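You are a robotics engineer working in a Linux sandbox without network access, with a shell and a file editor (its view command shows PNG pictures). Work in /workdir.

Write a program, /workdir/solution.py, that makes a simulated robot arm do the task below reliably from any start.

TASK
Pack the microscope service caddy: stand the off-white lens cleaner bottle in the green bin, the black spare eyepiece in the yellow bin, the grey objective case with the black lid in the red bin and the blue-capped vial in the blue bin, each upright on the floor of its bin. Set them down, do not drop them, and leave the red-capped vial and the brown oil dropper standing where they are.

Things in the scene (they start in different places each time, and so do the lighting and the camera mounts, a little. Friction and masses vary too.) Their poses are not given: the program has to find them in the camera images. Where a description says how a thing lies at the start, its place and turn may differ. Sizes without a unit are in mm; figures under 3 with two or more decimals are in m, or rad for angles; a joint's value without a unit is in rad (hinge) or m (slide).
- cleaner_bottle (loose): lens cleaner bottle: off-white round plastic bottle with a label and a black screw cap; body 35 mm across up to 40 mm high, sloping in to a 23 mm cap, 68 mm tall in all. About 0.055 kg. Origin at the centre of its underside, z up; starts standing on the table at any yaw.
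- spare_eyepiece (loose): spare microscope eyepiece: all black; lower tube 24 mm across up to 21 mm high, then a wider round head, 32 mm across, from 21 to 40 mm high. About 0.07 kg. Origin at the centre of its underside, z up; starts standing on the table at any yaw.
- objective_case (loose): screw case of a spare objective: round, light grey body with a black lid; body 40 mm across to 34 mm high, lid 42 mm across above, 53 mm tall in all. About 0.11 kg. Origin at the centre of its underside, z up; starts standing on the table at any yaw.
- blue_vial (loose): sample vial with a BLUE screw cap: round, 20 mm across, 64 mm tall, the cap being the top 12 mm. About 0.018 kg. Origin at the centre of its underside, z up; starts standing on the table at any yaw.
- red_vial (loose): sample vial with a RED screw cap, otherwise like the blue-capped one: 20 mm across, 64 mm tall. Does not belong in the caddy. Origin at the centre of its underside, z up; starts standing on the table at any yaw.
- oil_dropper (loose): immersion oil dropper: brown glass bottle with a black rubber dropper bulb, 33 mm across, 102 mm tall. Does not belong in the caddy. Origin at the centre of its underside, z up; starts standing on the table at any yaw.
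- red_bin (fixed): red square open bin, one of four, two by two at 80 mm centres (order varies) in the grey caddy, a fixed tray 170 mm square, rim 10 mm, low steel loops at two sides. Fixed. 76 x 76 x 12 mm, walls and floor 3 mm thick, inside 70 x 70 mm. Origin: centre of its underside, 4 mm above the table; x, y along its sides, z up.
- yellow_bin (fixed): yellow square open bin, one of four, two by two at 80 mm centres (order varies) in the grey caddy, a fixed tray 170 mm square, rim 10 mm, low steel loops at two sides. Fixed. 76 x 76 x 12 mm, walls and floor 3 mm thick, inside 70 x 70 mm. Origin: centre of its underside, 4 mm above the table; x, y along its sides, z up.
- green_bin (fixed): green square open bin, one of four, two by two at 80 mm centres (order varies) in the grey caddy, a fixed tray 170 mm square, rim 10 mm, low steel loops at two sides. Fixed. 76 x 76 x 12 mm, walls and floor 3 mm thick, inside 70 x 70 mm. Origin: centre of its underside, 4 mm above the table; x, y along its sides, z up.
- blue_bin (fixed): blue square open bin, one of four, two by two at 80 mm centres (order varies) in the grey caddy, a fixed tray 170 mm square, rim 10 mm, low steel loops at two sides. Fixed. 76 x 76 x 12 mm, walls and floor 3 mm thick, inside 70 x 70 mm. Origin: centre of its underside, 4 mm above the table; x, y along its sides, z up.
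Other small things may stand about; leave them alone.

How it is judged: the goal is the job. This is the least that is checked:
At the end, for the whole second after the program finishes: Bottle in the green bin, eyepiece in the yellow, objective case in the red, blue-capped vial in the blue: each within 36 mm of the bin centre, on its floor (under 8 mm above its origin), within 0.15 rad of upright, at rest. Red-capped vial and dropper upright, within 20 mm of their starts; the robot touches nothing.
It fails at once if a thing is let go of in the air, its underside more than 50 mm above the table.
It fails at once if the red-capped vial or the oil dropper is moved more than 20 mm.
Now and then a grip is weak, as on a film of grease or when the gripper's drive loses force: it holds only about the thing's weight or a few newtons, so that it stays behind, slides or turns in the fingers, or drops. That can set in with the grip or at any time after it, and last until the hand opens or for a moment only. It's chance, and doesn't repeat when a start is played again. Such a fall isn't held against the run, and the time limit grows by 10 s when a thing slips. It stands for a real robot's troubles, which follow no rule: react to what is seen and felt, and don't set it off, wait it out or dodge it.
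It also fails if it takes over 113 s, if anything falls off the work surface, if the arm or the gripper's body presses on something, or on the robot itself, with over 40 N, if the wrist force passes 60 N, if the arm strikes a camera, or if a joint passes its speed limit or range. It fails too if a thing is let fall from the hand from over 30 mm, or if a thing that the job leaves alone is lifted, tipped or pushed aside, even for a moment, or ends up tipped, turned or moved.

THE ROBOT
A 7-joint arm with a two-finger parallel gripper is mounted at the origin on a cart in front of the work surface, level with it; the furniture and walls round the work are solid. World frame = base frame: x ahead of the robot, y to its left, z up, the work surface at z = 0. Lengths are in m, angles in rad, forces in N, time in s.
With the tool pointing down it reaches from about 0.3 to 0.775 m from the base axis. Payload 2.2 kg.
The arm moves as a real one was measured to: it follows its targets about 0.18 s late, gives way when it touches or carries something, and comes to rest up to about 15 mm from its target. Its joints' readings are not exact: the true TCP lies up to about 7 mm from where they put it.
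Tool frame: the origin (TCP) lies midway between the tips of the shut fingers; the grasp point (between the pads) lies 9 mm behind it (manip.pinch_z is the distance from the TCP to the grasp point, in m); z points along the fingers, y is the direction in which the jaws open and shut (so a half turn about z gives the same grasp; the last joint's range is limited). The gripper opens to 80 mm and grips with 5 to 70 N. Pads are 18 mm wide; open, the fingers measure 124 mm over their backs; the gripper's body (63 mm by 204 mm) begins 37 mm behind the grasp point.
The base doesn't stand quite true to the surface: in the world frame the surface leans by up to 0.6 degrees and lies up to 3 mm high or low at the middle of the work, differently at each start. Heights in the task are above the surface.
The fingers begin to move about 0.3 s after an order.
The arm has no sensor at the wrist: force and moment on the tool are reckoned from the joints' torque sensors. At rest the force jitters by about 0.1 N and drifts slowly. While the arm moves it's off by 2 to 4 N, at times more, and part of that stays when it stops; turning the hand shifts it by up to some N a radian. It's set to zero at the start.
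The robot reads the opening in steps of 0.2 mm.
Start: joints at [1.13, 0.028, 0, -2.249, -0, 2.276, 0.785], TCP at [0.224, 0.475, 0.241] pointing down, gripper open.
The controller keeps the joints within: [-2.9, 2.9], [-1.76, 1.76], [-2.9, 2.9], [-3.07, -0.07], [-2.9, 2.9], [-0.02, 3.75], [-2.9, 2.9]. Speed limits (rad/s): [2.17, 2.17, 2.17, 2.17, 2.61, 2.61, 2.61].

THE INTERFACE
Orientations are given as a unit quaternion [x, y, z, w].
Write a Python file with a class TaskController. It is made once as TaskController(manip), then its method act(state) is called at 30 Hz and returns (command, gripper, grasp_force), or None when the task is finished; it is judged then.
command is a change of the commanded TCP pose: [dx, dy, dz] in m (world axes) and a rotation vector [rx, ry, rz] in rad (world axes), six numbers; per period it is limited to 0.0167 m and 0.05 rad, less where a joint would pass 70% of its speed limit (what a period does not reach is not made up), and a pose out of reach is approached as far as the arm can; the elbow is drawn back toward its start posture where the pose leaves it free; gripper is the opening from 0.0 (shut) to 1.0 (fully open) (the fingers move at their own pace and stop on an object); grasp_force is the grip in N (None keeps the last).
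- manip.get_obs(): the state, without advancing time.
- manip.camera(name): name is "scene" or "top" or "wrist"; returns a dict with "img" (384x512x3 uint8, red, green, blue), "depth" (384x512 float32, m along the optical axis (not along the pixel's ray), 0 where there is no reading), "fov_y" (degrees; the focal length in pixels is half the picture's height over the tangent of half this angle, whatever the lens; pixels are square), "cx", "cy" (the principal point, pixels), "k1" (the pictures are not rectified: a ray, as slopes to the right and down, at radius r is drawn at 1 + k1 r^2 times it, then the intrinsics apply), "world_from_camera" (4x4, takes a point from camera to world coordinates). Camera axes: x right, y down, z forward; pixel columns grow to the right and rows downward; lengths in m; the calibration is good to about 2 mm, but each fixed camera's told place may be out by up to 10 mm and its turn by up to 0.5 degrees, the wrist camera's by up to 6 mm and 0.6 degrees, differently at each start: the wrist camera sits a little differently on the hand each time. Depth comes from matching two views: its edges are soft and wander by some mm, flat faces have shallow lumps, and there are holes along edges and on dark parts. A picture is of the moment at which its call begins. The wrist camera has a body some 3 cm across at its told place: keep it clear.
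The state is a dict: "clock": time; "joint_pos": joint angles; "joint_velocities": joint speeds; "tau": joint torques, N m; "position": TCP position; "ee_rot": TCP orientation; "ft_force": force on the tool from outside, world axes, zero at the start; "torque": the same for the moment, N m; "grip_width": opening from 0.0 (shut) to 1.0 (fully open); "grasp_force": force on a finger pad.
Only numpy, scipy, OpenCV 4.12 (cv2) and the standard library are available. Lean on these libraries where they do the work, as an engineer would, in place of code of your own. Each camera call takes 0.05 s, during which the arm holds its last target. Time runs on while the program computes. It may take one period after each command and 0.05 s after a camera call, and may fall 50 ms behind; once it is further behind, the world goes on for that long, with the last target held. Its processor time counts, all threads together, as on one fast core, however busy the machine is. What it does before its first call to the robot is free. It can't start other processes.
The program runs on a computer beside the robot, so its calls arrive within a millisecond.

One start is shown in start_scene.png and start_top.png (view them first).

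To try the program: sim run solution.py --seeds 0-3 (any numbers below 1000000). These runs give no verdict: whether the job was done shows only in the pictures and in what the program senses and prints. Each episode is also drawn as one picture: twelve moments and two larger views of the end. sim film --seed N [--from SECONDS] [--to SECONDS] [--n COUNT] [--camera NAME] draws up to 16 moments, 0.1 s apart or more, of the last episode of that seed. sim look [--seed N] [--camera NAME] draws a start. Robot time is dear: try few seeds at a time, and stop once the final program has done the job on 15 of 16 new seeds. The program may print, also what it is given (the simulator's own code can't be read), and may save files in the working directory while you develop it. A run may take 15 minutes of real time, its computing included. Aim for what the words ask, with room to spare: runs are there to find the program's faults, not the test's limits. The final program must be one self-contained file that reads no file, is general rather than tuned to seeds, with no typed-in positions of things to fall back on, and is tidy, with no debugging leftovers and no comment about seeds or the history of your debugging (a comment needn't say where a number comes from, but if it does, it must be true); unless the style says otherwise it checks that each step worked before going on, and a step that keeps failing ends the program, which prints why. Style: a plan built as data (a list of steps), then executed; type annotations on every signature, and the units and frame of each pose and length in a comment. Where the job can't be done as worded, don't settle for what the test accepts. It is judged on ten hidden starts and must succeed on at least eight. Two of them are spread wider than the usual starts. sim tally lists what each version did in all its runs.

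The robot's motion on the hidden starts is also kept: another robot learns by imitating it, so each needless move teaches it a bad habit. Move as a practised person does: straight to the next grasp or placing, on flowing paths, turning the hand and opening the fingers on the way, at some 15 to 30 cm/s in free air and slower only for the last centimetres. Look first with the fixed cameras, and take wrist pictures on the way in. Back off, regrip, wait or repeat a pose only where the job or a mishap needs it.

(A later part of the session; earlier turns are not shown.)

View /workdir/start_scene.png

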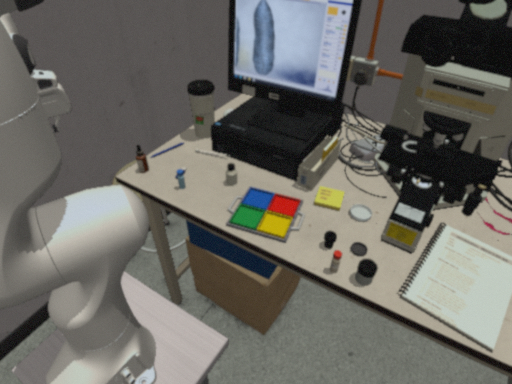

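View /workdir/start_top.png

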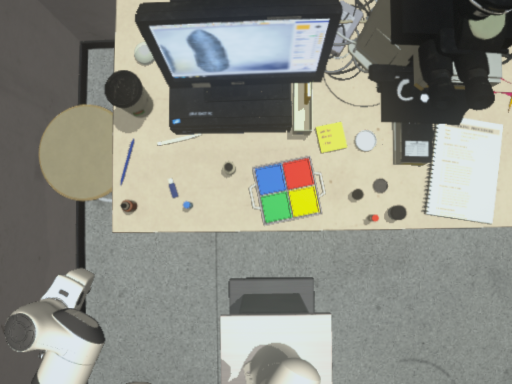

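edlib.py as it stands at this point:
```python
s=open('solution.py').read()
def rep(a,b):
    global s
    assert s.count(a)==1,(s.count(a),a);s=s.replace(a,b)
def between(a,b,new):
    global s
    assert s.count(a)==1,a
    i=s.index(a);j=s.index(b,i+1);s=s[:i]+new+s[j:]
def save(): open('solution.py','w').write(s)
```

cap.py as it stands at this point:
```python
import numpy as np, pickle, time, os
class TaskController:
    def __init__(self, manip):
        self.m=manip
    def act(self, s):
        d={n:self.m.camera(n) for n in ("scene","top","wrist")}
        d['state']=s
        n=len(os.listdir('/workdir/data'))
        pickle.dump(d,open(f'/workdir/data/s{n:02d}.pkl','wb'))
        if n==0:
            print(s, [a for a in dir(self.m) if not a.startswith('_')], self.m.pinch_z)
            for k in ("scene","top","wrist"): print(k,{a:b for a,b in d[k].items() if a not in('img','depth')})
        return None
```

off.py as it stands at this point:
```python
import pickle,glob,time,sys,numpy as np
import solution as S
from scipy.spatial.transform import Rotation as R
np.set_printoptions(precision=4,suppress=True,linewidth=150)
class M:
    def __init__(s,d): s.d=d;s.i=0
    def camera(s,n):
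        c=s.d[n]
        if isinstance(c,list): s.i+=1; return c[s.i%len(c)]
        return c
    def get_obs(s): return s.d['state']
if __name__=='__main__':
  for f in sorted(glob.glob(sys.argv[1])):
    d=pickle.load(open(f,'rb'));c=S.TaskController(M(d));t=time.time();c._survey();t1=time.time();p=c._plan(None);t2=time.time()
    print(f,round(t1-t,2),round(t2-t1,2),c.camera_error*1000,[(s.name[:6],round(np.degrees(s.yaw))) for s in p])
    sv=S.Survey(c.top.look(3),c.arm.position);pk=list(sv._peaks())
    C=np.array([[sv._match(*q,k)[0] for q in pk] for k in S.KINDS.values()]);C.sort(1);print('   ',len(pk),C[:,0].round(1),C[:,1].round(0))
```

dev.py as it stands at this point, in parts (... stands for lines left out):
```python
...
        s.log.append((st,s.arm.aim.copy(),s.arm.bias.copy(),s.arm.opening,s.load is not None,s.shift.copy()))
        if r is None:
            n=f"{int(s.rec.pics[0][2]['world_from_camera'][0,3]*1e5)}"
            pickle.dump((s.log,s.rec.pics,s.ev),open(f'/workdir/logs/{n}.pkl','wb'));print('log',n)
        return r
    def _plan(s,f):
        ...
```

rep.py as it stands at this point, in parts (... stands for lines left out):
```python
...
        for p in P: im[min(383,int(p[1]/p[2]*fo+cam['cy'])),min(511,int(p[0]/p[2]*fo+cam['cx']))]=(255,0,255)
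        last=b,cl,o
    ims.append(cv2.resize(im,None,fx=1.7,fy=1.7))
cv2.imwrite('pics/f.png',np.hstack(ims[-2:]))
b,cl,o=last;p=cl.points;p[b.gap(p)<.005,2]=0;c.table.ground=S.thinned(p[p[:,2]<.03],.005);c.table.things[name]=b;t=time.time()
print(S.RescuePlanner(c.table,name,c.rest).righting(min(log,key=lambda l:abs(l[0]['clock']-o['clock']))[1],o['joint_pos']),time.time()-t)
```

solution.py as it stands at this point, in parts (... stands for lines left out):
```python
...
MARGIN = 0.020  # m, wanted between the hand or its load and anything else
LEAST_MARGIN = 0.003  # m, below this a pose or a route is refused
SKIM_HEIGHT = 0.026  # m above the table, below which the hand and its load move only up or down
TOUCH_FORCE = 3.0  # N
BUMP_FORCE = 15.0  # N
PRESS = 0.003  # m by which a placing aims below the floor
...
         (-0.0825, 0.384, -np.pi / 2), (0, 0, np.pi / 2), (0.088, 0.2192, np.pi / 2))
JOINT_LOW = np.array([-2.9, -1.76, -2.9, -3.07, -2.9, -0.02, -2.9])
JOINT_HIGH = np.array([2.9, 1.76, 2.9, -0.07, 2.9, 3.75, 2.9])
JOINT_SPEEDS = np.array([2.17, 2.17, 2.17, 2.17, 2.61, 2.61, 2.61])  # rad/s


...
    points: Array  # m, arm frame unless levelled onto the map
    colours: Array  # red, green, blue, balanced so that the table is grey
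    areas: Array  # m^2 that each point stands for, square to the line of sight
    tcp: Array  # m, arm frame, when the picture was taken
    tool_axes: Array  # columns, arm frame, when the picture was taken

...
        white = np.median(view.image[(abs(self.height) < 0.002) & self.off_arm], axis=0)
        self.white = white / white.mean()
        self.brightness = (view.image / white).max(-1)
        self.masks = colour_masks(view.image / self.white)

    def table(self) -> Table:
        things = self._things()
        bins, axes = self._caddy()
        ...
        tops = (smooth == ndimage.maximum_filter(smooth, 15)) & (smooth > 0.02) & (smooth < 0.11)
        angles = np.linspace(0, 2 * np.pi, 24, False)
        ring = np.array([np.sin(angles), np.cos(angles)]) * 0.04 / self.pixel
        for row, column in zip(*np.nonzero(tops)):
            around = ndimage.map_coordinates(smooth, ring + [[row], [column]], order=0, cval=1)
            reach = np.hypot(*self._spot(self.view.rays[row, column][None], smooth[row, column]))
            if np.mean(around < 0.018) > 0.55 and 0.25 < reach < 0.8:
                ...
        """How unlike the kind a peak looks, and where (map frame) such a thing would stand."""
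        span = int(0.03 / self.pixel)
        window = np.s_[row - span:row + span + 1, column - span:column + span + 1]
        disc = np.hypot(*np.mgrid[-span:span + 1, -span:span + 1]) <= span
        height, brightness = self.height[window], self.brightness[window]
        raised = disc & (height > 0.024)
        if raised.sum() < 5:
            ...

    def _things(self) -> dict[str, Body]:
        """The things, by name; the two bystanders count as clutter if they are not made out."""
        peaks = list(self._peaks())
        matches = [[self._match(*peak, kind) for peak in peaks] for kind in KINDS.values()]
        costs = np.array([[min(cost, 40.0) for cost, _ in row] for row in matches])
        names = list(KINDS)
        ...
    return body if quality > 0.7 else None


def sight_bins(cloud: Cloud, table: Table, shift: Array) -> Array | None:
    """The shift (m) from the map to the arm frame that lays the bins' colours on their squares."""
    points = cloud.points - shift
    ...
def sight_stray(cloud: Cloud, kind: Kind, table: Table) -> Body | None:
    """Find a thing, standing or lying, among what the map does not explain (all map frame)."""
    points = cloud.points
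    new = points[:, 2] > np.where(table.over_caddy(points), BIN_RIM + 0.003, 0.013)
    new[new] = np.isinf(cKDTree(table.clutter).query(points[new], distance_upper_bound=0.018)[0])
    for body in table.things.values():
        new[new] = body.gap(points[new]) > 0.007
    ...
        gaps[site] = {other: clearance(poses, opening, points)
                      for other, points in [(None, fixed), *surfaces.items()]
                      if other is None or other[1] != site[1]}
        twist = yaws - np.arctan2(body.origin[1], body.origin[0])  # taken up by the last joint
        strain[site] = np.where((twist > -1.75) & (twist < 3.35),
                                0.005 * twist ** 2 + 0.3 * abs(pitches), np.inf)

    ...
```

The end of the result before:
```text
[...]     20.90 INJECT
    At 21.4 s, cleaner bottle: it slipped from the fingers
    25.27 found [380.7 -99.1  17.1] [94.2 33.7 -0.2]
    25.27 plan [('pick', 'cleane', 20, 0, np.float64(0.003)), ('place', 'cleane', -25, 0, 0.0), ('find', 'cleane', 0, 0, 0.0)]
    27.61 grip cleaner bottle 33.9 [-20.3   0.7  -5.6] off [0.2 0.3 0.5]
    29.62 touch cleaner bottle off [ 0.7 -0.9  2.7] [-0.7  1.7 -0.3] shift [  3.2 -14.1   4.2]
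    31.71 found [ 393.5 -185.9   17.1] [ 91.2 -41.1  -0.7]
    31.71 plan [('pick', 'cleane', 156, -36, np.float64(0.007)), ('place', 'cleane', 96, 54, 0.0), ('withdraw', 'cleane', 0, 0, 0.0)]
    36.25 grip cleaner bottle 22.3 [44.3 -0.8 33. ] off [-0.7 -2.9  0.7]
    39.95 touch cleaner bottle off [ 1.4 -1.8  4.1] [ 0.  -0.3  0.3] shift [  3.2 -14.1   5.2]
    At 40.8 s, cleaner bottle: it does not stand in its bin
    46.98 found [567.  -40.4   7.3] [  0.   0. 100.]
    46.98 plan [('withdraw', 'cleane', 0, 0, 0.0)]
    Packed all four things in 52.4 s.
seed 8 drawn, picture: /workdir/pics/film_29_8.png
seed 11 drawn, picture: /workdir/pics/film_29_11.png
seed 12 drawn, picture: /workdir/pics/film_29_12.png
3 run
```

View /workdir/pics/film_29_8.png

View /workdir/pics/film_29_12.png

```bash
cd /workdir; sim tally; sed -n '/^class TaskController/,$p' solution.py
```

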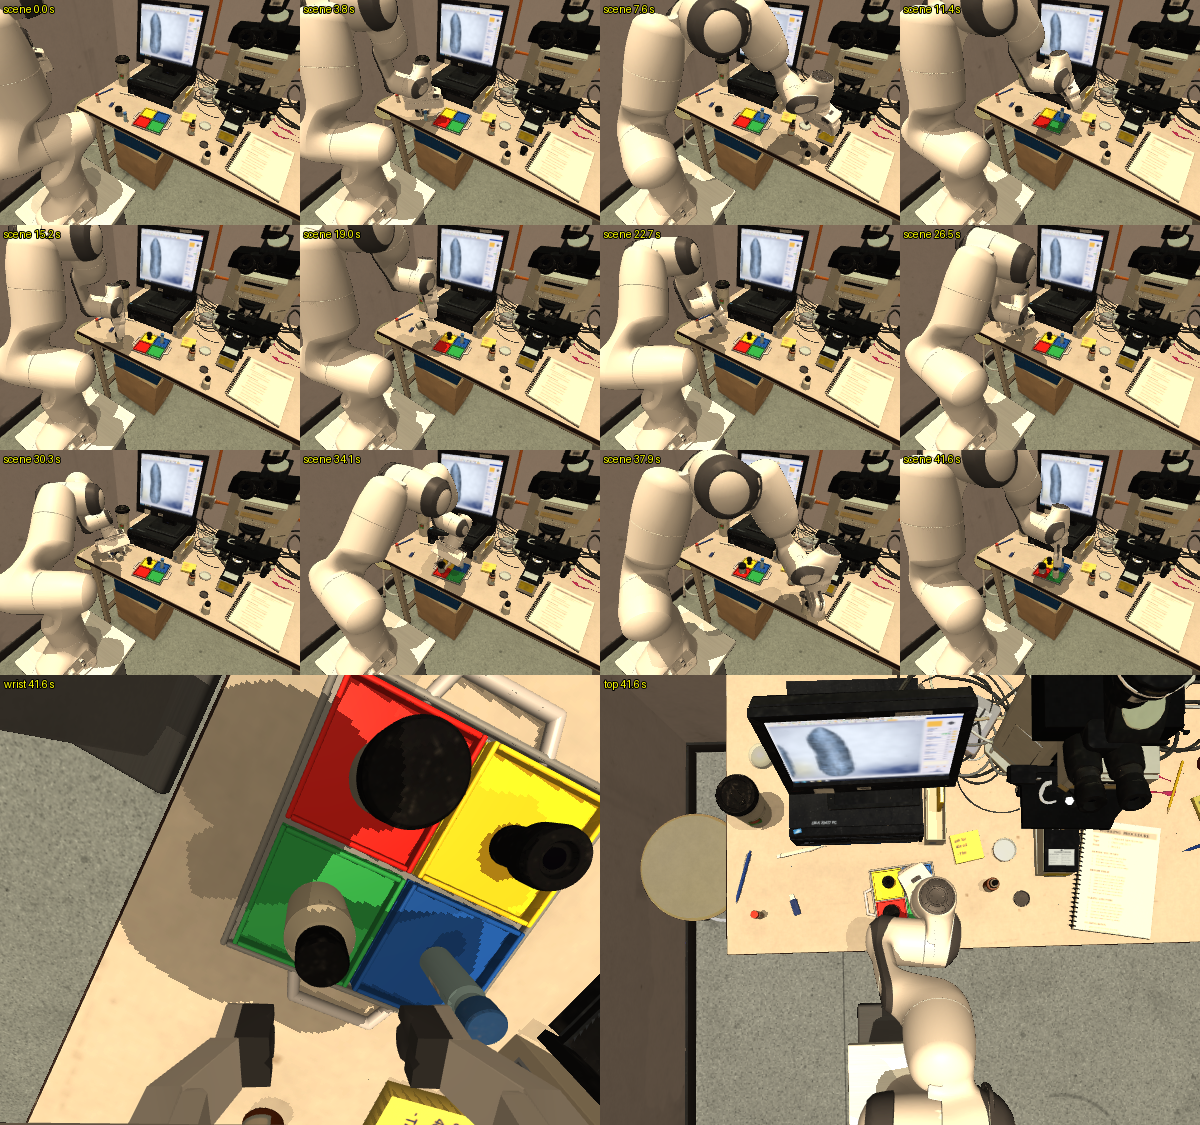

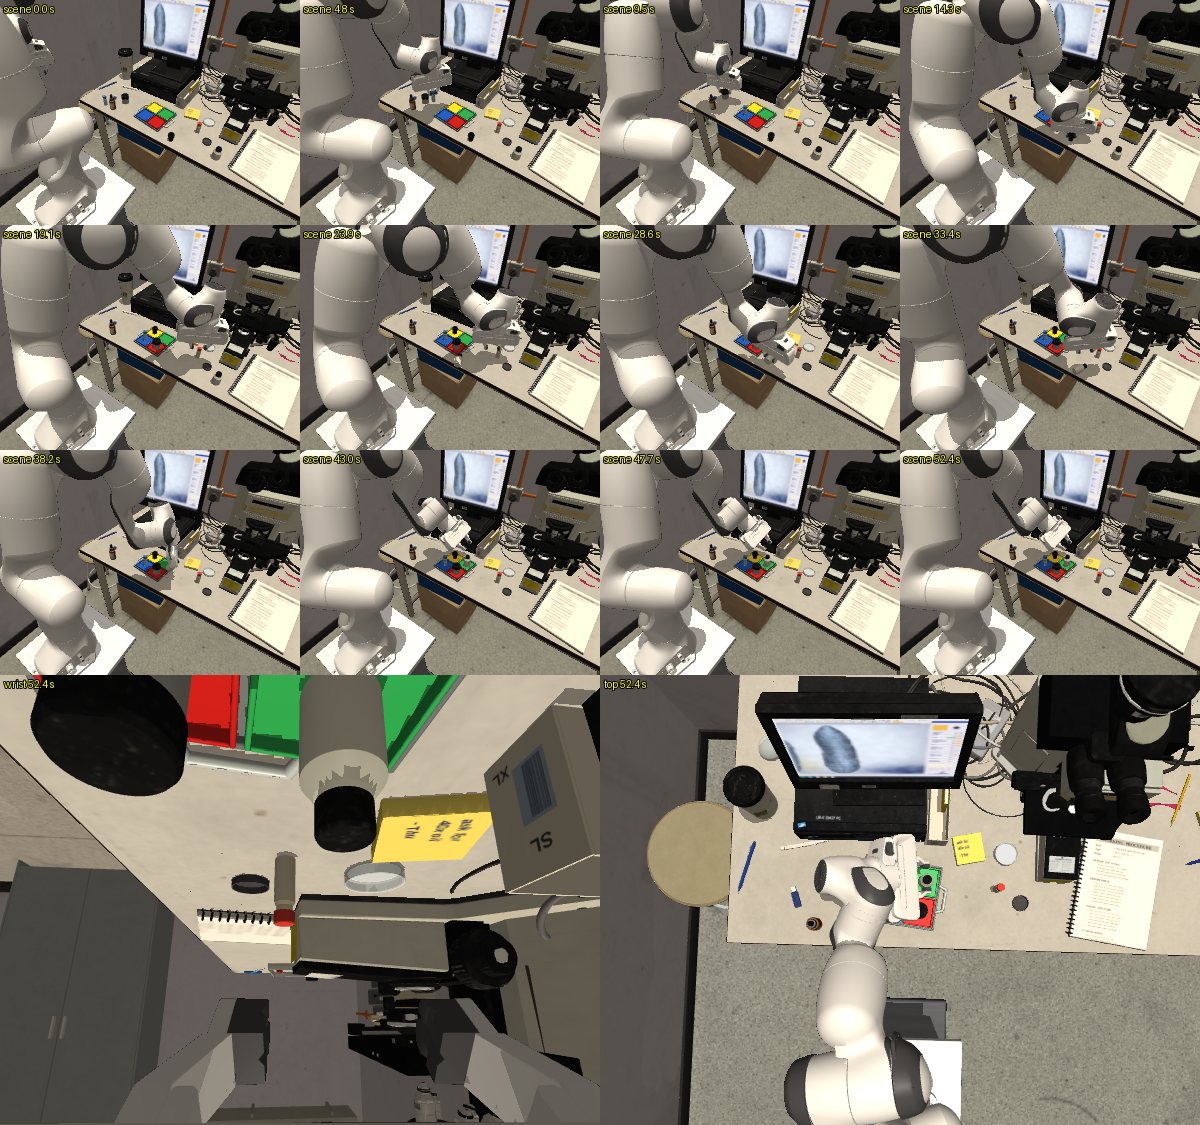

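```text
version 1, cap.py: 8 runs, on seeds 0-7; peak wrist force 0 N, highest fall 0 mm, largest shift of a thing to be left alone 0 mm
version 2, fly.py: 1 runs, on seeds 0; peak wrist force 1 N, highest fall 0 mm, largest shift of a thing to be left alone 0 mm
version 3, dev.py: 11 runs, on seeds 0-9; peak wrist force 14 N, highest fall 0 mm, largest shift of a thing to be left alone 0 mm
version 4, inj.py: 3 runs, on seeds 8-10; peak wrist force 6 N, highest fall 3 mm, largest shift of a thing to be left alone 0 mm
version 5, inj.py: 6 runs, on seeds 8-12; peak wrist force 6 N, highest fall 6 mm, largest shift of a thing to be left alone 0 mm
The program as it stands hasn't run.
class TaskController:
    """Builds the plan and executes it, one control period per call of act."""

    def __init__(self, manip: Any) -> None:
        self.manip = manip
        self.top, self.wrist = Camera(manip, "top"), Camera(manip, "wrist")
        self.arm = Arm(manip.get_obs())
        self.rest = np.array(self.arm.state["joint_pos"])  # rad
        self.table: Table
        self.shift = np.zeros(3)  # m, from the map to the arm frame
        self.camera_error = np.zeros(3)  # m, tool frame
        self.load: Body | None = None  # the thing in the hand, tool frame
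        self.last_seen = np.zeros(3)  # m, map frame: where to look for a thing that is lost
        self.found: str | None = None  # the thing last found again
        self.unchecked: str | None = None  # just set down, and not yet seen standing
        self.failures: Counter[str] = Counter()
        self.script = self._run()

    def act(self, state: dict[str, Any]) -> tuple[Array, float, float] | None:
        self.arm.sense(state)
        try:
            next(self.script)
        except StopIteration:
            print(f"Packed all four things in {state['clock']:.1f} s.")
            return None
        except GiveUp as reason:
            print(f"Stopped at {state['clock']:.1f} s. {reason}")
            return None
        return self.arm.command()

    def _run(self) -> Script:
        actions = {"pick": self._pick, "place": self._place, "find": self._find,
                   "withdraw": self._withdraw}
        self._survey()
        plan = self._plan(None)
        while plan:
            step = plan.pop(0)
            try:
                yield from actions[step.action](step)
                if step.action == "find":
                    plan = self._plan(step.name)
            except Mishap as mishap:
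                self._count(mishap)
                yield from self._halt()
                plan = self._recovery(mishap.name)

    def _count(self, mishap: Mishap) -> None:
        print(f"At {self.arm.state['clock']:.1f} s, {mishap}")
        self.failures[mishap.name] += 1
        if self.failures[mishap.name] >= MAX_FAILURES:
            raise GiveUp(f"{mishap} (failure number {MAX_FAILURES})")

    def _survey(self) -> None:
        """Map the table, and check the wrist camera against the fingers."""
        while True:
            try:
                self.table = Survey(self.top.look(shots=3), self.arm.position).table()
                points = self.wrist.look().points().reshape(-1, 3) - self.arm.position
                self.camera_error = wrist_camera_error(points @ self.arm.tool_axes)
                return
            except Mishap as mishap:
                self._count(mishap)

    # Plans.

    def _plan(self, first: str | None) -> list[Step]:
        """The steps for all that is left to do, beginning with the named thing if there is one."""
        table, start, steps = self.table, self._aim_on_map(), []
        names = [name for name, kind in KINDS.items() if kind.bin and not table.is_packed(name)]
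        if first in names and (self.load is not None or table.things[first].axis[2] < 0.99):
            planner, joints = RescuePlanner(table, first, self.rest), self.arm.state["joint_pos"]
            if self.load is None:
                steps = planner.righting(start, joints)
                if steps[-1].action == "find":
                    return steps
            else:
                placing = planner.placing(self.load, start, joints)
                if placing is None:
                    raise GiveUp(f"{first}: it has turned too far in the fingers to be stood up")
                steps = [placing[1]]
            names.remove(first)
            table = replace(table, things={**table.things, first: table.packed(first)})
            start = np.r_[table.things[first].origin, steps[-1].yaw, 0.0]
        if names:
            steps += plan_packing(table, names, start, first if first in names else None)
        return steps + [Step("withdraw", steps[-1].name if steps else first)]

    def _recovery(self, name: str) -> list[Step]:
        """The steps that answer a mishap with the named thing."""
        if self._holding():
            return self._plan(name)
        self.load = None
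        if name in self.table.things:
            self.last_seen = self.table.things[name].origin
        return [Step("find", name)]

    # Steps.

    def _pick(self, step: Step) -> Script:
        """Go to the thing, trim the way in by wrist pictures and close the fingers on it."""
        arm = self.arm
        goal, body = step.grasp(self.table.things[step.name])
        opening = body.kind.grip_width + step.gap
        obstacles = self.table.obstacles(but=step.name)
        if clearance(goal[None], opening, obstacles)[0] < LEAST_MARGIN:
            raise GiveUp(f"{step.name}: there is no room for the hand round it")
        self._set_out(goal, max(opening, arm.opening if self.unchecked else 0.0))
        summit = body.surface()[:, 2].max()
        sightings, next_look = 0, 0.0
        while True:
            yield from self._tick(step.name)
            if self.unchecked is None:
                arm.opening = opening
            offset = arm.goal - arm.position
            aside, above = np.hypot(*offset[:2]), arm.position[2] - self.shift[2] - summit
            due = (aside < (0.075, 0.03, 0.01, 0.0)[sightings]
                   and 0.004 < above < (0.16, 0.1, 0.06, 0.0)[sightings])
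            if due and arm.state["clock"] >= next_look:
                next_look = arm.state["clock"] + 0.2
                if self._sight(step.name):
                    sightings += 1
                    seen = self.table.things[step.name].shifted(self.shift)
                    arm.steer(step.grasp(seen)[0][:3])
            blind = not sightings and step.name != self.found
            if blind and aside < 0.02 and arm.aim[2] - self.shift[2] < summit + 0.008:
                raise Mishap(step.name, "it is not where it was seen")
            late = arm.progress - arm.times[-1]
            if abs(offset[2]) < 0.010 and aside < 0.004 + 0.002 * max(late, 0):
                break
            if late > 1.5:
                raise Mishap(step.name, "the hand does not get to it")
        yield from self._grip(step.name, body.kind)

    def _grip(self, name: str, kind: Kind) -> Script:
        """Close the fingers and check that they hold the thing firmly."""
        arm = self.arm
        arm.opening = 0.0
        deadline = arm.state["clock"] + 1.5
        while arm.state["grasp_force"] < 0.7 * GRIP_FORCE:
            if arm.width < kind.grip_width - 0.01 or arm.state["clock"] > deadline:
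                raise Mishap(name, "the fingers got no firm grip")
            arm.feedback = arm.width > kind.grip_width + 0.004
            yield
        if not -0.01 < arm.width - kind.grip_width < 0.006:
            raise Mishap(name, f"the fingers stopped at {arm.width * 1000:.0f} mm")
        body = replace(self.table.things.pop(name), kind=kind)
        self.last_seen = body.origin
        load = body.seen_from(arm.position - self.shift, arm.tool_axes)
        self.load = load.shifted(np.array([0, -load.along(kind.grip_z)[1], 0]))

    def _place(self, step: Step) -> Script:
        """Carry the load to its place, lower it until it is down and let go."""
        arm = self.arm
        goal = self._placing_pose(step)
        self._set_out(goal, self.load.kind.grip_width + RELEASE_GAP)
        looks, lifted, patience = 0, False, 0.6
        free_forces, heights = deque(maxlen=8), deque(maxlen=3)
        while True:
            yield from self._tick(step.name)
            offset = arm.position - arm.goal
            aside, above = np.hypot(*offset[:2]), offset[2] - PRESS
            if not lifted and arm.position[2] > arm.route[0, 2] + 0.015:
                lifted = True
                self._check_load(step, self._look())
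            elif lifted and aside < (0.07, 0.012, 0.0)[looks]:
                looks += 1
                self._trim_placing(step)
            force = arm.state["ft_force"][2]
            heights.append(arm.position[2])
            stalled = above < 0.002 and np.ptp(heights) < 0.0004 and arm.error[2] < -0.002
            if aside > 0.012 or above > 0.004 or not free_forces:
                free_forces.append(force)
            elif stalled or force > np.median(free_forces) + TOUCH_FORCE:
                break
            if arm.progress > arm.times[-1] + patience:  # nothing felt: it may slide in the fingers
                self._trim_placing(step)
                if arm.position[2] - arm.goal[2] - PRESS < 0.002:
                    break
                patience += 0.6
                if patience > 2:
                    raise Mishap(step.name, "it does not get down to its place")
        yield from self._release(step)

    def _release(self, step: Step) -> Script:
        """Ease off and open the fingers."""
        arm, load = self.arm, self.load
        arm.aim = np.r_[arm.aim[:2], arm.position[2] - 0.001, arm.aim[3:]]
        arm.hold()
        arm.feedback = False
        origin = arm.position + arm.tool_axes @ load.origin - self.shift
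        self.table.things[step.name] = replace(self._target(step), origin=origin)
        self.load, self.last_seen = None, origin
        self.unchecked = None if step.lying else step.name
        deadline, free = arm.state["clock"] + 1.5, arm.width + 0.004
        arm.opening = arm.width + RELEASE_GAP
        while arm.width < free:
            if arm.state["clock"] > deadline:
                raise GiveUp(f"{step.name}: the fingers do not open")
            yield

    def _find(self, step: Step) -> Script:
        """Look for a lost thing: from where the hand is, then from higher and higher up."""
        arm, kind = self.arm, KINDS[step.name]
        self.table.things.pop(step.name, None)
        self.unchecked = None
        arm.opening = kind.grip_width + APPROACH_GAP
        deadline = arm.state["clock"] + 1.0
        while arm.width < arm.opening - 0.004 and arm.state["clock"] < deadline:
            yield
        body = yield from self._see_at_rest(kind)
        if body is None or body.axis[2] < 1:
            for height in (0.17, 0.27, 0.17):
                spot = self.last_seen
                yield from self._look_down_on(spot, 0.17 if body else height, step.name)
                body = yield from self._see_at_rest(kind)
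                if body is not None and np.hypot(*(self.last_seen - spot)[:2]) < 0.05:
                    break
        if body is None:
            raise GiveUp(f"{step.name}: it is nowhere to be seen")
        self.table.things[step.name], self.found = body, step.name

    def _withdraw(self, step: Step) -> Script:
        """Lift the hand clear of the packed things."""
        start = self._aim_on_map()
        tallest = max(kind.height for kind in KINDS.values() if kind.bin) + BIN_FLOOR
        rise = tallest + 0.04 - lowest_point(start[None], self.arm.opening)[0]
        if rise > 0:
            self._rise(rise)
        while self.arm.moving or self.unchecked:
            yield from self._tick(step.name)

    # Parts of steps.

    def _aim_on_map(self) -> Array:
        return self.arm.aim - np.r_[self.shift, 0, 0]

    def _holding(self) -> bool:
        """Whether the load is still between the fingers, which close further once it is gone."""
        if self.load is None:
            return False
        slack = self.arm.state["grasp_force"] < 1
        return self.arm.width > (self.load.kind.grip_width - 0.007 if slack else 0.012)

    def _set_out(self, goal: Array, opening: float) -> None:
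        """Start on a route to the goal pose (map frame), the fingers at most this open (m)."""
        route = plan_route(self._aim_on_map(), goal, opening, self.table.obstacles(), self.load)
        self.arm.follow(route + np.r_[self.shift, 0, 0])

    def _rise(self, distance: float) -> None:
        """Start straight up by the distance (m)."""
        goal = self.arm.aim + np.r_[distance * UP, 0, 0]
        self.arm.follow(np.linspace(self.arm.aim, goal, 30), gentle_end=False)

    def _look_down_on(self, spot: Array, height: float, name: str) -> Script:
        """Bring the hand, upright, to a height (m) above a spot (m, map frame)."""
        goal = np.r_[spot[:2], height, self.arm.aim[3], 0.0]
        obstacles = self.table.obstacles()
        while clearance(goal[None], self.arm.opening, obstacles)[0] < 2 * MARGIN:
            goal[:2] *= 0.95
        if self._aim_on_map()[2] < 0.1:
            self._rise(0.1 - self._aim_on_map()[2])
            while self.arm.moving:
                yield from self._tick(name)
        self.arm.follow(np.linspace(self.arm.aim, goal + np.r_[self.shift, 0, 0], 60), False)
        while self.arm.progress < self.arm.times[-1] + 0.25:
            yield from self._tick(name)

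    def _see_at_rest(self, kind: Kind) -> Generator[None, None, Body | None]:
        """Watch a stray thing until it is still, and note the ground round it (map frame)."""
        earlier = None
        for _ in range(25):
            cloud = self._levelled(self._look())
            body = sight_stray(cloud, kind, self.table)
            if body is None:
                break
            self.last_seen = body.along(kind.height / 2)
            if earlier is not None and abs(body.origin - earlier.origin).max() < 0.002:
                cloud.points[body.gap(cloud.points) < 0.005, 2] = 0
                self.table.ground = thinned(cloud.points[cloud.points[:, 2] < 0.03], 0.005)
                return body
            earlier = body
            yield
        return None

    def _halt(self) -> Script:
        """Come to rest along the route, and back off upward if the hand presses on something."""
        self.arm.braking = True
        while self.arm.moving:
            yield
        self.arm.hold()
        if np.linalg.norm(self.arm.push) > BUMP_FORCE / 2:
            self._rise(0.04)
            while self.arm.moving:
                yield

    def _tick(self, name: str) -> Script:
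        """Let one period pass, and watch for bumps, for a lost load and for the last placing."""
        yield
        arm = self.arm
        if np.linalg.norm(arm.push) > BUMP_FORCE:
            raise Mishap(name, "the hand bumped into something")
        if self.load is not None:
            self.last_seen = arm.position - self.shift
            if not self._holding():
                raise Mishap(name, "it slipped from the fingers")
        if self.unchecked:
            body = self.table.things[self.unchecked].shifted(self.shift)
            if arm.position[2] > body.along(body.kind.height + 0.006)[2]:
                placed, self.unchecked = self.unchecked, None
                seen = sight_standing(self._look(), body, 0.012)
                if seen is not None:
                    self.table.things[placed] = seen.shifted(-self.shift)
                if seen is None or not self.table.is_packed(placed):
                    raise Mishap(placed, "it does not stand in its bin")

    def _look(self) -> Cloud:
        """Take a wrist picture."""
        state, view = self.manip.get_obs(), self.wrist.look()
        tcp, axes = np.asarray(state["position"]), Rotation.from_quat(state["ee_rot"]).as_matrix()
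        points = view.points(stride=2) - axes @ self.camera_error
        x, y, z = np.moveaxis((points - tcp) @ axes, -1, 0)
        fingers = ((z < 0.004) & (abs(x) < 0.014)
                   & (abs(y) > state["grip_width"] * FULL_OPENING / 2 - 0.002))
        keep = (z > -0.043) & ~fingers & (points[..., 2] > -0.03)
        return Cloud(points[keep], view.image[::2, ::2][keep] / self.table.white,
                     (2 * view.depth[::2, ::2][keep] / view.focal) ** 2, tcp, axes)

    def _levelled(self, cloud: Cloud) -> Cloud:
        """The cloud in the map frame, its heights taken afresh from the table that it shows."""
        points = cloud.points - self.shift
        bare = points[(abs(points[:, 2]) < 0.008) & ~self.table.over_caddy(points)]
        if len(bare) > 2000:
            plane = table_plane(bare[::4], (0.005, 0.003, 0.002))
            points[:, 2] -= points[:, :2] @ plane[:2] + plane[2]
            self.shift = self.shift + (self.last_seen[:2] @ plane[:2] + plane[2]) * UP
        return replace(cloud, points=points)

    def _sight(self, name: str) -> bool:
        """Look at the thing to be picked, and lay the map onto it. Tells whether it was seen."""
        cloud, body = self._look(), self.table.things[name]
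        expected = body.shifted(self.shift)
        if body.axis[2] == 1:
            seen = sight_standing(cloud, expected, 0.03)
            if seen is not None:
                self.shift = seen.origin - body.origin
        else:
            seen = sight_near(cloud.points[cloud.points[:, 2] > self.shift[2] + 0.008], expected)
            if seen is not None:
                self.table.things[name] = seen.shifted(-self.shift)
        return seen is not None

    def _target(self, step: Step) -> Body:
        """Where a placing step is to leave its thing, map frame."""
        return step.lying or self.table.packed(step.name)

    def _placing_pose(self, step: Step) -> Array:
        """The pose (map frame) to aim for with the load as it now sits in the hand."""
        return placing_pose(self.load, self._target(step).shifted(-PRESS * UP), step.yaw)

    def _trim_placing(self, step: Step) -> None:
        """Look at the load and the bins, and steer accordingly."""
        cloud = self._look()
        self._check_load(step, cloud)
        shift = None if step.lying else sight_bins(cloud, self.table, self.shift)
        if shift is not None:
            self.shift = shift
        origin = self._target(step).origin + self.shift - PRESS * UP
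        self.arm.steer(origin - rotation_of(self.arm.route[-1]) @ self.load.origin)

    def _check_load(self, step: Step, cloud: Cloud) -> None:
        """Measure how the load sits in the hand, and check that the placing still suits it."""
        points = cloud.points[cloud.points[:, 2] > self.shift[2] + BIN_RIM + 0.003]
        points = (points - cloud.tcp) @ cloud.tool_axes
        kind, up = self.load.kind, UP @ cloud.tool_axes
        hanging = Body(kind, -PINCH * UP - kind.grip_z * up, up)
        seen = sight_near(points, self.load) or sight_near(points, hanging)
        if seen is not None:
            self.load = seen
            if abs(self._placing_pose(step)[4] - self.arm.route[-1, 4]) > 0.12:
                raise Mishap(step.name, "it turned in the fingers")
```

```bash
cd /workdir; cat > ed9.py <<'E'
from edlib import *
rep('''JOINT_SPEEDS = np''','''TWIST_RANGE = (-1.75, 3.35)  # rad, of yaw less the hand's bearing: what the last joint allows
JOINT_SPEEDS = np''')
rep("(twist > -1.75) & (twist < 3.35)","(twist > TWIST_RANGE[0]) & (twist < TWIST_RANGE[1])")
rep("[1], body.origin[0])  # taken up by the last joint","[1], body.origin[0])")
rep('''    new = points[:, 2] > np.where(table.over_caddy(points), BIN_RIM + 0.003, 0.013)
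''','''    new = ((points[:, 2] > np.where(table.over_caddy(points), BIN_RIM + 0.003, 0.013))
           & (points[:, 2] < 0.1))
''')
rep("keep = (z > -0.043) & ~fingers & (points[..., 2] > -0.03)","keep = (z > -0.043) & ~fingers & (points[..., 2] > -0.03) & (depth < 0.5)")
rep("        points = view.points(stride=2) - axes @ self.camera_error\n","        view.position = view.position - axes @ self.camera_error\n        points, depth = view.points(stride=2), view.depth[::2, ::2]\n")
rep("(2 * view.depth[::2, ::2][keep] / view.focal) ** 2, tcp, axes)","(2 * depth[keep] / view.focal) ** 2, view.position, tcp, axes)")
rep('''    tcp: Array  # m, arm frame, when''','''    eye: Array  # m, arm frame: the camera's place
    tcp: Array  # m, arm frame, when''')
rep('''def sight_bins(''','''def seen_through(cloud: Cloud, body: Body) -> bool:
    """Whether the camera looks clean through the place where the body (arm frame) should be."""
    core = body.along(body.kind.height - 0.01) - cloud.eye
    rays = cloud.points - cloud.eye
    ranges = np.linalg.norm(rays, axis=1)
    through = np.linalg.norm(np.cross(rays, core), axis=1) < 0.007 * ranges
    return bool(through.sum() > 20 and np.mean(ranges[through] > np.linalg.norm(core)) > 0.9)


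def sight_bins(''')
between("        if self.unchecked:\n            body =","    def _look(self)",'''        if self.unchecked:
            body = self.table.things[self.unchecked]
            if arm.position[2] - self.shift[2] > body.origin[2] + body.kind.height + 0.006:
                self._check_caddy()

    def _check_caddy(self) -> None:
        """Check that the thing just set down stands in its bin, and that the others still do."""
        name, self.unchecked = self.unchecked, None
        cloud, expected = self._look(), self.table.things[name].shifted(self.shift)
        seen = (sight_standing(cloud, expected, 0.012)
                or sight_near(cloud.points[cloud.points[:, 2] > self.shift[2] + BIN_RIM], expected))
        if seen is not None:
            self.table.things[name] = seen.shifted(-self.shift)
        if seen is None or not self.table.is_packed(name):
            raise Mishap(name, "it does not stand in its bin")
        for other, body in self.table.things.items():
            if (body.kind.bin and self.table.is_packed(other)
                    and seen_through(cloud, body.shifted(self.shift))):
                raise Mishap(other, "it no longer stands in its bin")

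''')
rep("if aside > 0.012 or above > 0.004 or not free_forces:","if aside > 0.012 or above > 0.0025 or not free_forces:")
rep("if not lifted and arm.position[2] > arm.route[0, 2] + 0.015:","if not lifted and np.linalg.norm(arm.position - arm.route[0, :3]) > 0.018:")
rep('''            if abs(self._placing_pose(step)[4] - self.arm.route[-1, 4]) > 0.12:
''','''            turned = abs(self._placing_pose(step)[4] - self.arm.route[-1, 4])
            if turned > (0.35 if step.lying else 0.12):
''')
rep('''        self.last_seen = body.origin
        load =''','''        self.last_seen = self.taken_from = body.origin
        load =''')
rep('''        self.found: str''','''        self.taken_from = np.zeros(3)  # m, map frame: where else to look for it
        self.found: str''')
between("            for height in (0.17, 0.27, 0.17):","        if body is None:\n            raise GiveUp(f\"{step.name}: it is nowhere",'''            for spot, height in ((self.last_seen, LOOK_HEIGHT), (self.last_seen, 0.27),
                                 (self.taken_from, 0.27)):
                yield from self._look_down_on(spot, height, step.name)
                body = yield from self._see_at_rest(kind)
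                if body is not None:
                    break
            if body is not None and (height > LOOK_HEIGHT
                                     or np.hypot(*(self.last_seen - spot)[:2]) > 0.05):
                yield from self._look_down_on(self.last_seen, LOOK_HEIGHT, step.name)
                body = (yield from self._see_at_rest(kind)) or body
''')
rep('''TOUCH_FORCE =''','''LOOK_HEIGHT = 0.17  # m above the table, of the TCP for a close look at a stray thing
TOUCH_FORCE =''')
between("        goal = np.r_[spot[:2], height, self.arm.aim[3], 0.0]","        while self.arm.progress < self.arm.times[-1] + 0.25",'''        arm, obstacles = self.arm, self.table.obstacles()
        yaw = np.clip(arm.aim[3], *(np.arctan2(spot[1], spot[0]) + np.array(TWIST_RANGE)))
        goal = np.r_[spot[:2], height, yaw, 0.0]
        while clearance(goal[None], arm.opening, obstacles)[0] < 2 * MARGIN:
            goal[:2] *= 0.95
        yield from self._rise_above(max(kind.height for kind in KINDS.values()) + MARGIN, name)
        arm.follow(np.linspace(arm.aim, goal + np.r_[self.shift, 0, 0], 60), gentle_end=False)
''')
rep("        while self.arm.progress < self.arm.times[-1] + 0.25","        while arm.progress < arm.times[-1] + 0.25")
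between('''        start = self._aim_on_map()
        tallest''',"    # Parts of steps",'''        tallest = max(kind.height for kind in KINDS.values() if kind.bin)
        yield from self._rise_above(BIN_FLOOR + tallest + 2 * MARGIN, step.name)
        if self.unchecked:
            self._check_caddy()

''')
rep('''    def _look_down_on(''','''    def _rise_above(self, height: float, name: str) -> Script:
        """Go straight up until all of the hand is above a height (m) over the table."""
        distance = height - lowest_point(self._aim_on_map()[None], self.arm.opening)[0]
        if distance > 0:
            self._rise(distance)
            while self.arm.moving:
                yield from self._tick(name)

    def _look_down_on(''')
rep('''                if steps[-1].action == "find":
''','''                if steps[-1].action == "find":
                    self._count(Mishap(first, "it lies badly and has to be laid down afresh"))
''')
# each pixel belongs to its nearest peak
rep('''        self.masks = colour_masks(view.image / self.white)
''','''        self.masks = colour_masks(view.image / self.white)
        self.peaks = list(self._peaks())
''')
rep('''        disc = np.hypot(*np.mgrid[-span:span + 1, -span:span + 1]) <= span
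''','''        rows, columns = np.mgrid[window]
        apart = np.hypot(rows - row, columns - column)
        nearest = np.min([np.hypot(rows - r, columns - c) for r, c in self.peaks], axis=0)
        disc = apart <= np.minimum(nearest, span)
''')
rep('''        peaks = list(self._peaks())
        matches = [[self._match(*peak, kind) for peak in peaks]''','''        matches = [[self._match(*peak, kind) for peak in self.peaks]''')
rep('''        for row, column in zip(*np.nonzero(tops)):
''','''        border = int(0.03 / self.pixel) + 1
        for row, column in np.argwhere(tops[border:-border, border:-border]) + border:
''')
save()
E
python3 ed9.py; awk 'length>100{print FILENAME": "FNR}' solution.py
python3 - <<'E'
s=open('/workdir/dev.py').read()
s=s.replace("pickle.dump((s.log,s.rec.pics,s.ev)","pickle.dump((s.log,s.rec.pics[:55],s.ev)");open('/workdir/dev.py','w').write(s)
E
cat > cap.py <<'E'
import pickle
class TaskController:
    def __init__(self, manip): self.m=manip
    def act(self, s):
        d=dict(top=[self.m.camera('top') for _ in range(3)],wrist=self.m.camera('wrist'),state=s)
        pickle.dump(d,open(f"/workdir/data/t{int(d['top'][0]['world_from_camera'][0,3]*1e6)}.pkl",'wb'))
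E
sim run cap.py --seeds 100-129 | tail -1
cat > off2.py <<'E'
import pickle,glob,numpy as np,cv2
import solution as S
from off import M
np.set_printoptions(precision=1,suppress=True,linewidth=200);ims=[]
for f in sorted(glob.glob('data/t*.pkl')):
    d=pickle.load(open(f,'rb'));c=S.TaskController(M(d));c._survey();T=c.table
    sv=S.Survey(c.top.look(3),c.arm.position);C=np.array([[sv._match(*q,k)[0] for q in sv.peaks] for k in S.KINDS.values()]);C.sort(1)
    cam=d['top'][0];im=cam['img'][...,::-1].copy();W=cam['world_from_camera'];fo=sv.view.focal;im=cv2.resize(im,None,fx=1.5,fy=1.5)
    for n,p in [(n[:3],b.along(b.kind.height)) for n,b in T.things.items()]+[(n[0],p) for n,p in T.bins.items()]:
        q=(p-W[:3,3])@W[:3,:3];x=q[:2]/q[2];x=x*(1+cam['k1']*x@x)*fo+[cam['cx'],cam['cy']];cv2.putText(im,n,(int(x[0]*1.5)-4,int(x[1]*1.5)+(4 if len(n)==1 else -12)),0,.42,(0,0,0) if len(n)==1 else (200,0,200),1,cv2.LINE_AA)
    ims.append(im[190:370,140:680])
    out=[];a=c.arm.aim
    for st in c._plan(None)[:-1]:
        b=T.things[st.name] if st.action=='pick' else T.packed(st.name);g=S.grasp_pose(b,st.angles);op=b.kind.grip_width+(.024 if st.action=='pick' else .018)
        out.append(S.clearance(g[None],op,T.obstacles(but=st.name))[0]*1e3);S.plan_route(a,g,op,T.obstacles(),load if st.action=='place' else None);a=g
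        if st.action=='pick': load=T.things.pop(st.name).seen_from(g[:3],S.rotation_of(g))
        else: T.things[st.name]=b
    print(f[5:12],len(T.things),C[:,0],C[:,1].clip(0,99).round(),c.camera_error*1e3,round(min(out)))
cv2.imwrite('pics/f.png',np.vstack([np.hstack(ims[i:i+3]) for i in range(0,len(ims)-2,3)]))
E
python3 off2.py
```

View /workdir/pics/f.png

```text
solution.py: 129
solution.py: 407
solution.py: 1086
30 run
t404638 6 [0.2 0.3 0.1 0.6 0.2 0.5] [10.  2. 18. 99. 34. 18.] [-0.3  1.1 -1. ] 16
t408148 6 [1.8 0.3 0.3 0.5 0.2 1. ] [ 8.  3. 18. 99. 25. 13.] [-4.  -0.  -2.7] 21
t410071 6 [0.5 0.1 0.3 1.1 0.3 1.1] [ 8. 21. 16. 99. 41. 17.] [ 2.5  3.6 -0.8] 20
t412562 6 [0.  0.4 0.4 0.2 1.7 0.7] [ 8. 21. 20. 99. 34. 15.] [-3.2  0.4 -1.3] 22
t415447 6 [0.4 0.2 0.2 0.9 0.7 1.1] [12. 20. 17. 99. 29. 15.] [-0.2  3.4 -0.1] 23
t416584 6 [0.1 0.1 0.1 0.8 0.6 0.1] [ 5.  3. 20. 99. 32.  2.] [-5.7 -0.5  3.8] 21
t420197 6 [0.5 0.  0.2 0.3 0.9 1.2] [ 4.  7. 19. 99. 39. 20.] [-3.2  1.1  4. ] 22
t421299 6 [0.  0.7 0.2 0.9 0.  0.6] [ 7.  3. 17. 99. 33. 16.] [0.3 5.3 0.2] 21
t423130 6 [0.3 0.9 0.6 1.3 0.7 0.8] [ 4.  5. 20. 99. 35. 12.] [-3.4  0.1  3.9] 23
t423912 6 [0.  0.3 0.1 0.1 0.  0.6] [11.  1. 19. 99. 99. 15.] [-5.  -0.5  0.1] 21
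t425062 6 [0.1 0.3 0.8 0.9 0.1 3.3] [ 7.  5. 20. 99. 22. 13.] [-6.5  1.4 -2.3] 21
t426099 6 [0.5 1.  0.4 1.6 0.4 1.6] [ 5.  4. 17. 99. 23. 21.] [-3.3  2.6  0.7] 22
t426603 6 [0.2 0.3 0.4 1.6 0.1 0.3] [ 6.  2. 17. 99. 32. 19.] [-3.2 -2.3  2.6] 22
t427086 6 [0.1 0.5 0.3 0.6 1.  1.4] [ 8.  7. 18. 99. 27. 16.] [-1.4  1.8  3.1] 20
t427970 6 [0.3 1.5 0.2 0.5 0.1 1.5] [10.  5. 19. 99. 29. 18.] [-4.  -1.7 -0.7] 22
t432547 6 [0.2 0.5 0.4 0.2 0.  1.4] [ 6. 17. 21. 99. 26. 12.] [ 0.6 -0.1  7.1] 23
t435165 6 [0.6 0.4 1.1 1.5 0.2 1.3] [ 6.  1. 22. 99. 27. 17.] [-1.8 -0.7 -1.5] 22
t439089 6 [0.1 0.8 0.1 0.3 0.5 1.5] [10.  7. 21. 99. 32. 15.] [-0.5 -2.   3.2] 21
t439454 6 [0.1 0.3 0.2 0.1 0.  0.9] [11. 18. 20. 99. 33. 14.] [-2.9 -1.3  3. ] 22
t442401 6 [0.2 0.4 0.2 0.2 0.2 0.9] [ 7.  7. 19. 99. 25. 17.] [ 0.4  5.1 -0.3] 23
t443149 6 [0.3 1.9 0.1 1.  0.9 0.4] [ 4.  4. 19. 99. 99. 12.] [-0.2  2.4  0.1] 23
t443192 6 [0.2 0.4 0.2 0.4 0.5 0.8] [ 6. 17. 18. 99. 35. 14.] [3.  3.6 1.1] 23
t445534 6 [0.1 0.4 0.3 2.2 0.  1.7] [10. 24. 17. 99. 30. 15.] [ 3.7 -3.1  2.3] 22
t451404 6 [0.6 0.4 0.6 0.2 0.4 0.8] [ 8.  5. 17. 99. 36. 18.] [-0.4 -2.8  2.2] 21
t453556 6 [0.  0.2 0.1 0.5 0.5 1.4] [ 7.  4. 20. 99. 32. 14.] [-4.8  0.3  2.4] 22
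t454649 6 [0.3 0.8 0.1 0.6 0.7 2.7] [15. 19. 20. 99. 41. 16.] [ 0.9 -1.1  6.1] 21
t455006 6 [0.4 0.3 0.4 0.7 0.1 3.3] [ 8.  1. 21. 99. 29. 11.] [-2.7 -2.2  1.4] 20
t456070 6 [0.6 0.5 0.7 0.4 0.2 1.5] [ 7.  8. 19. 99. 40. 13.] [-2.9  1.2  0.1] 24
t456081 6 [0.1 0.1 0.6 0.4 0.2 2.8] [ 6. 13. 19. 99. 23. 15.] [1. 0. 6.] 22
t462484 6 [0.  0.9 0.1 1.2 0.9 1. ] [11. 21. 18. 99. 31. 15.] [ 4.3 -0.   0.6] 22
```

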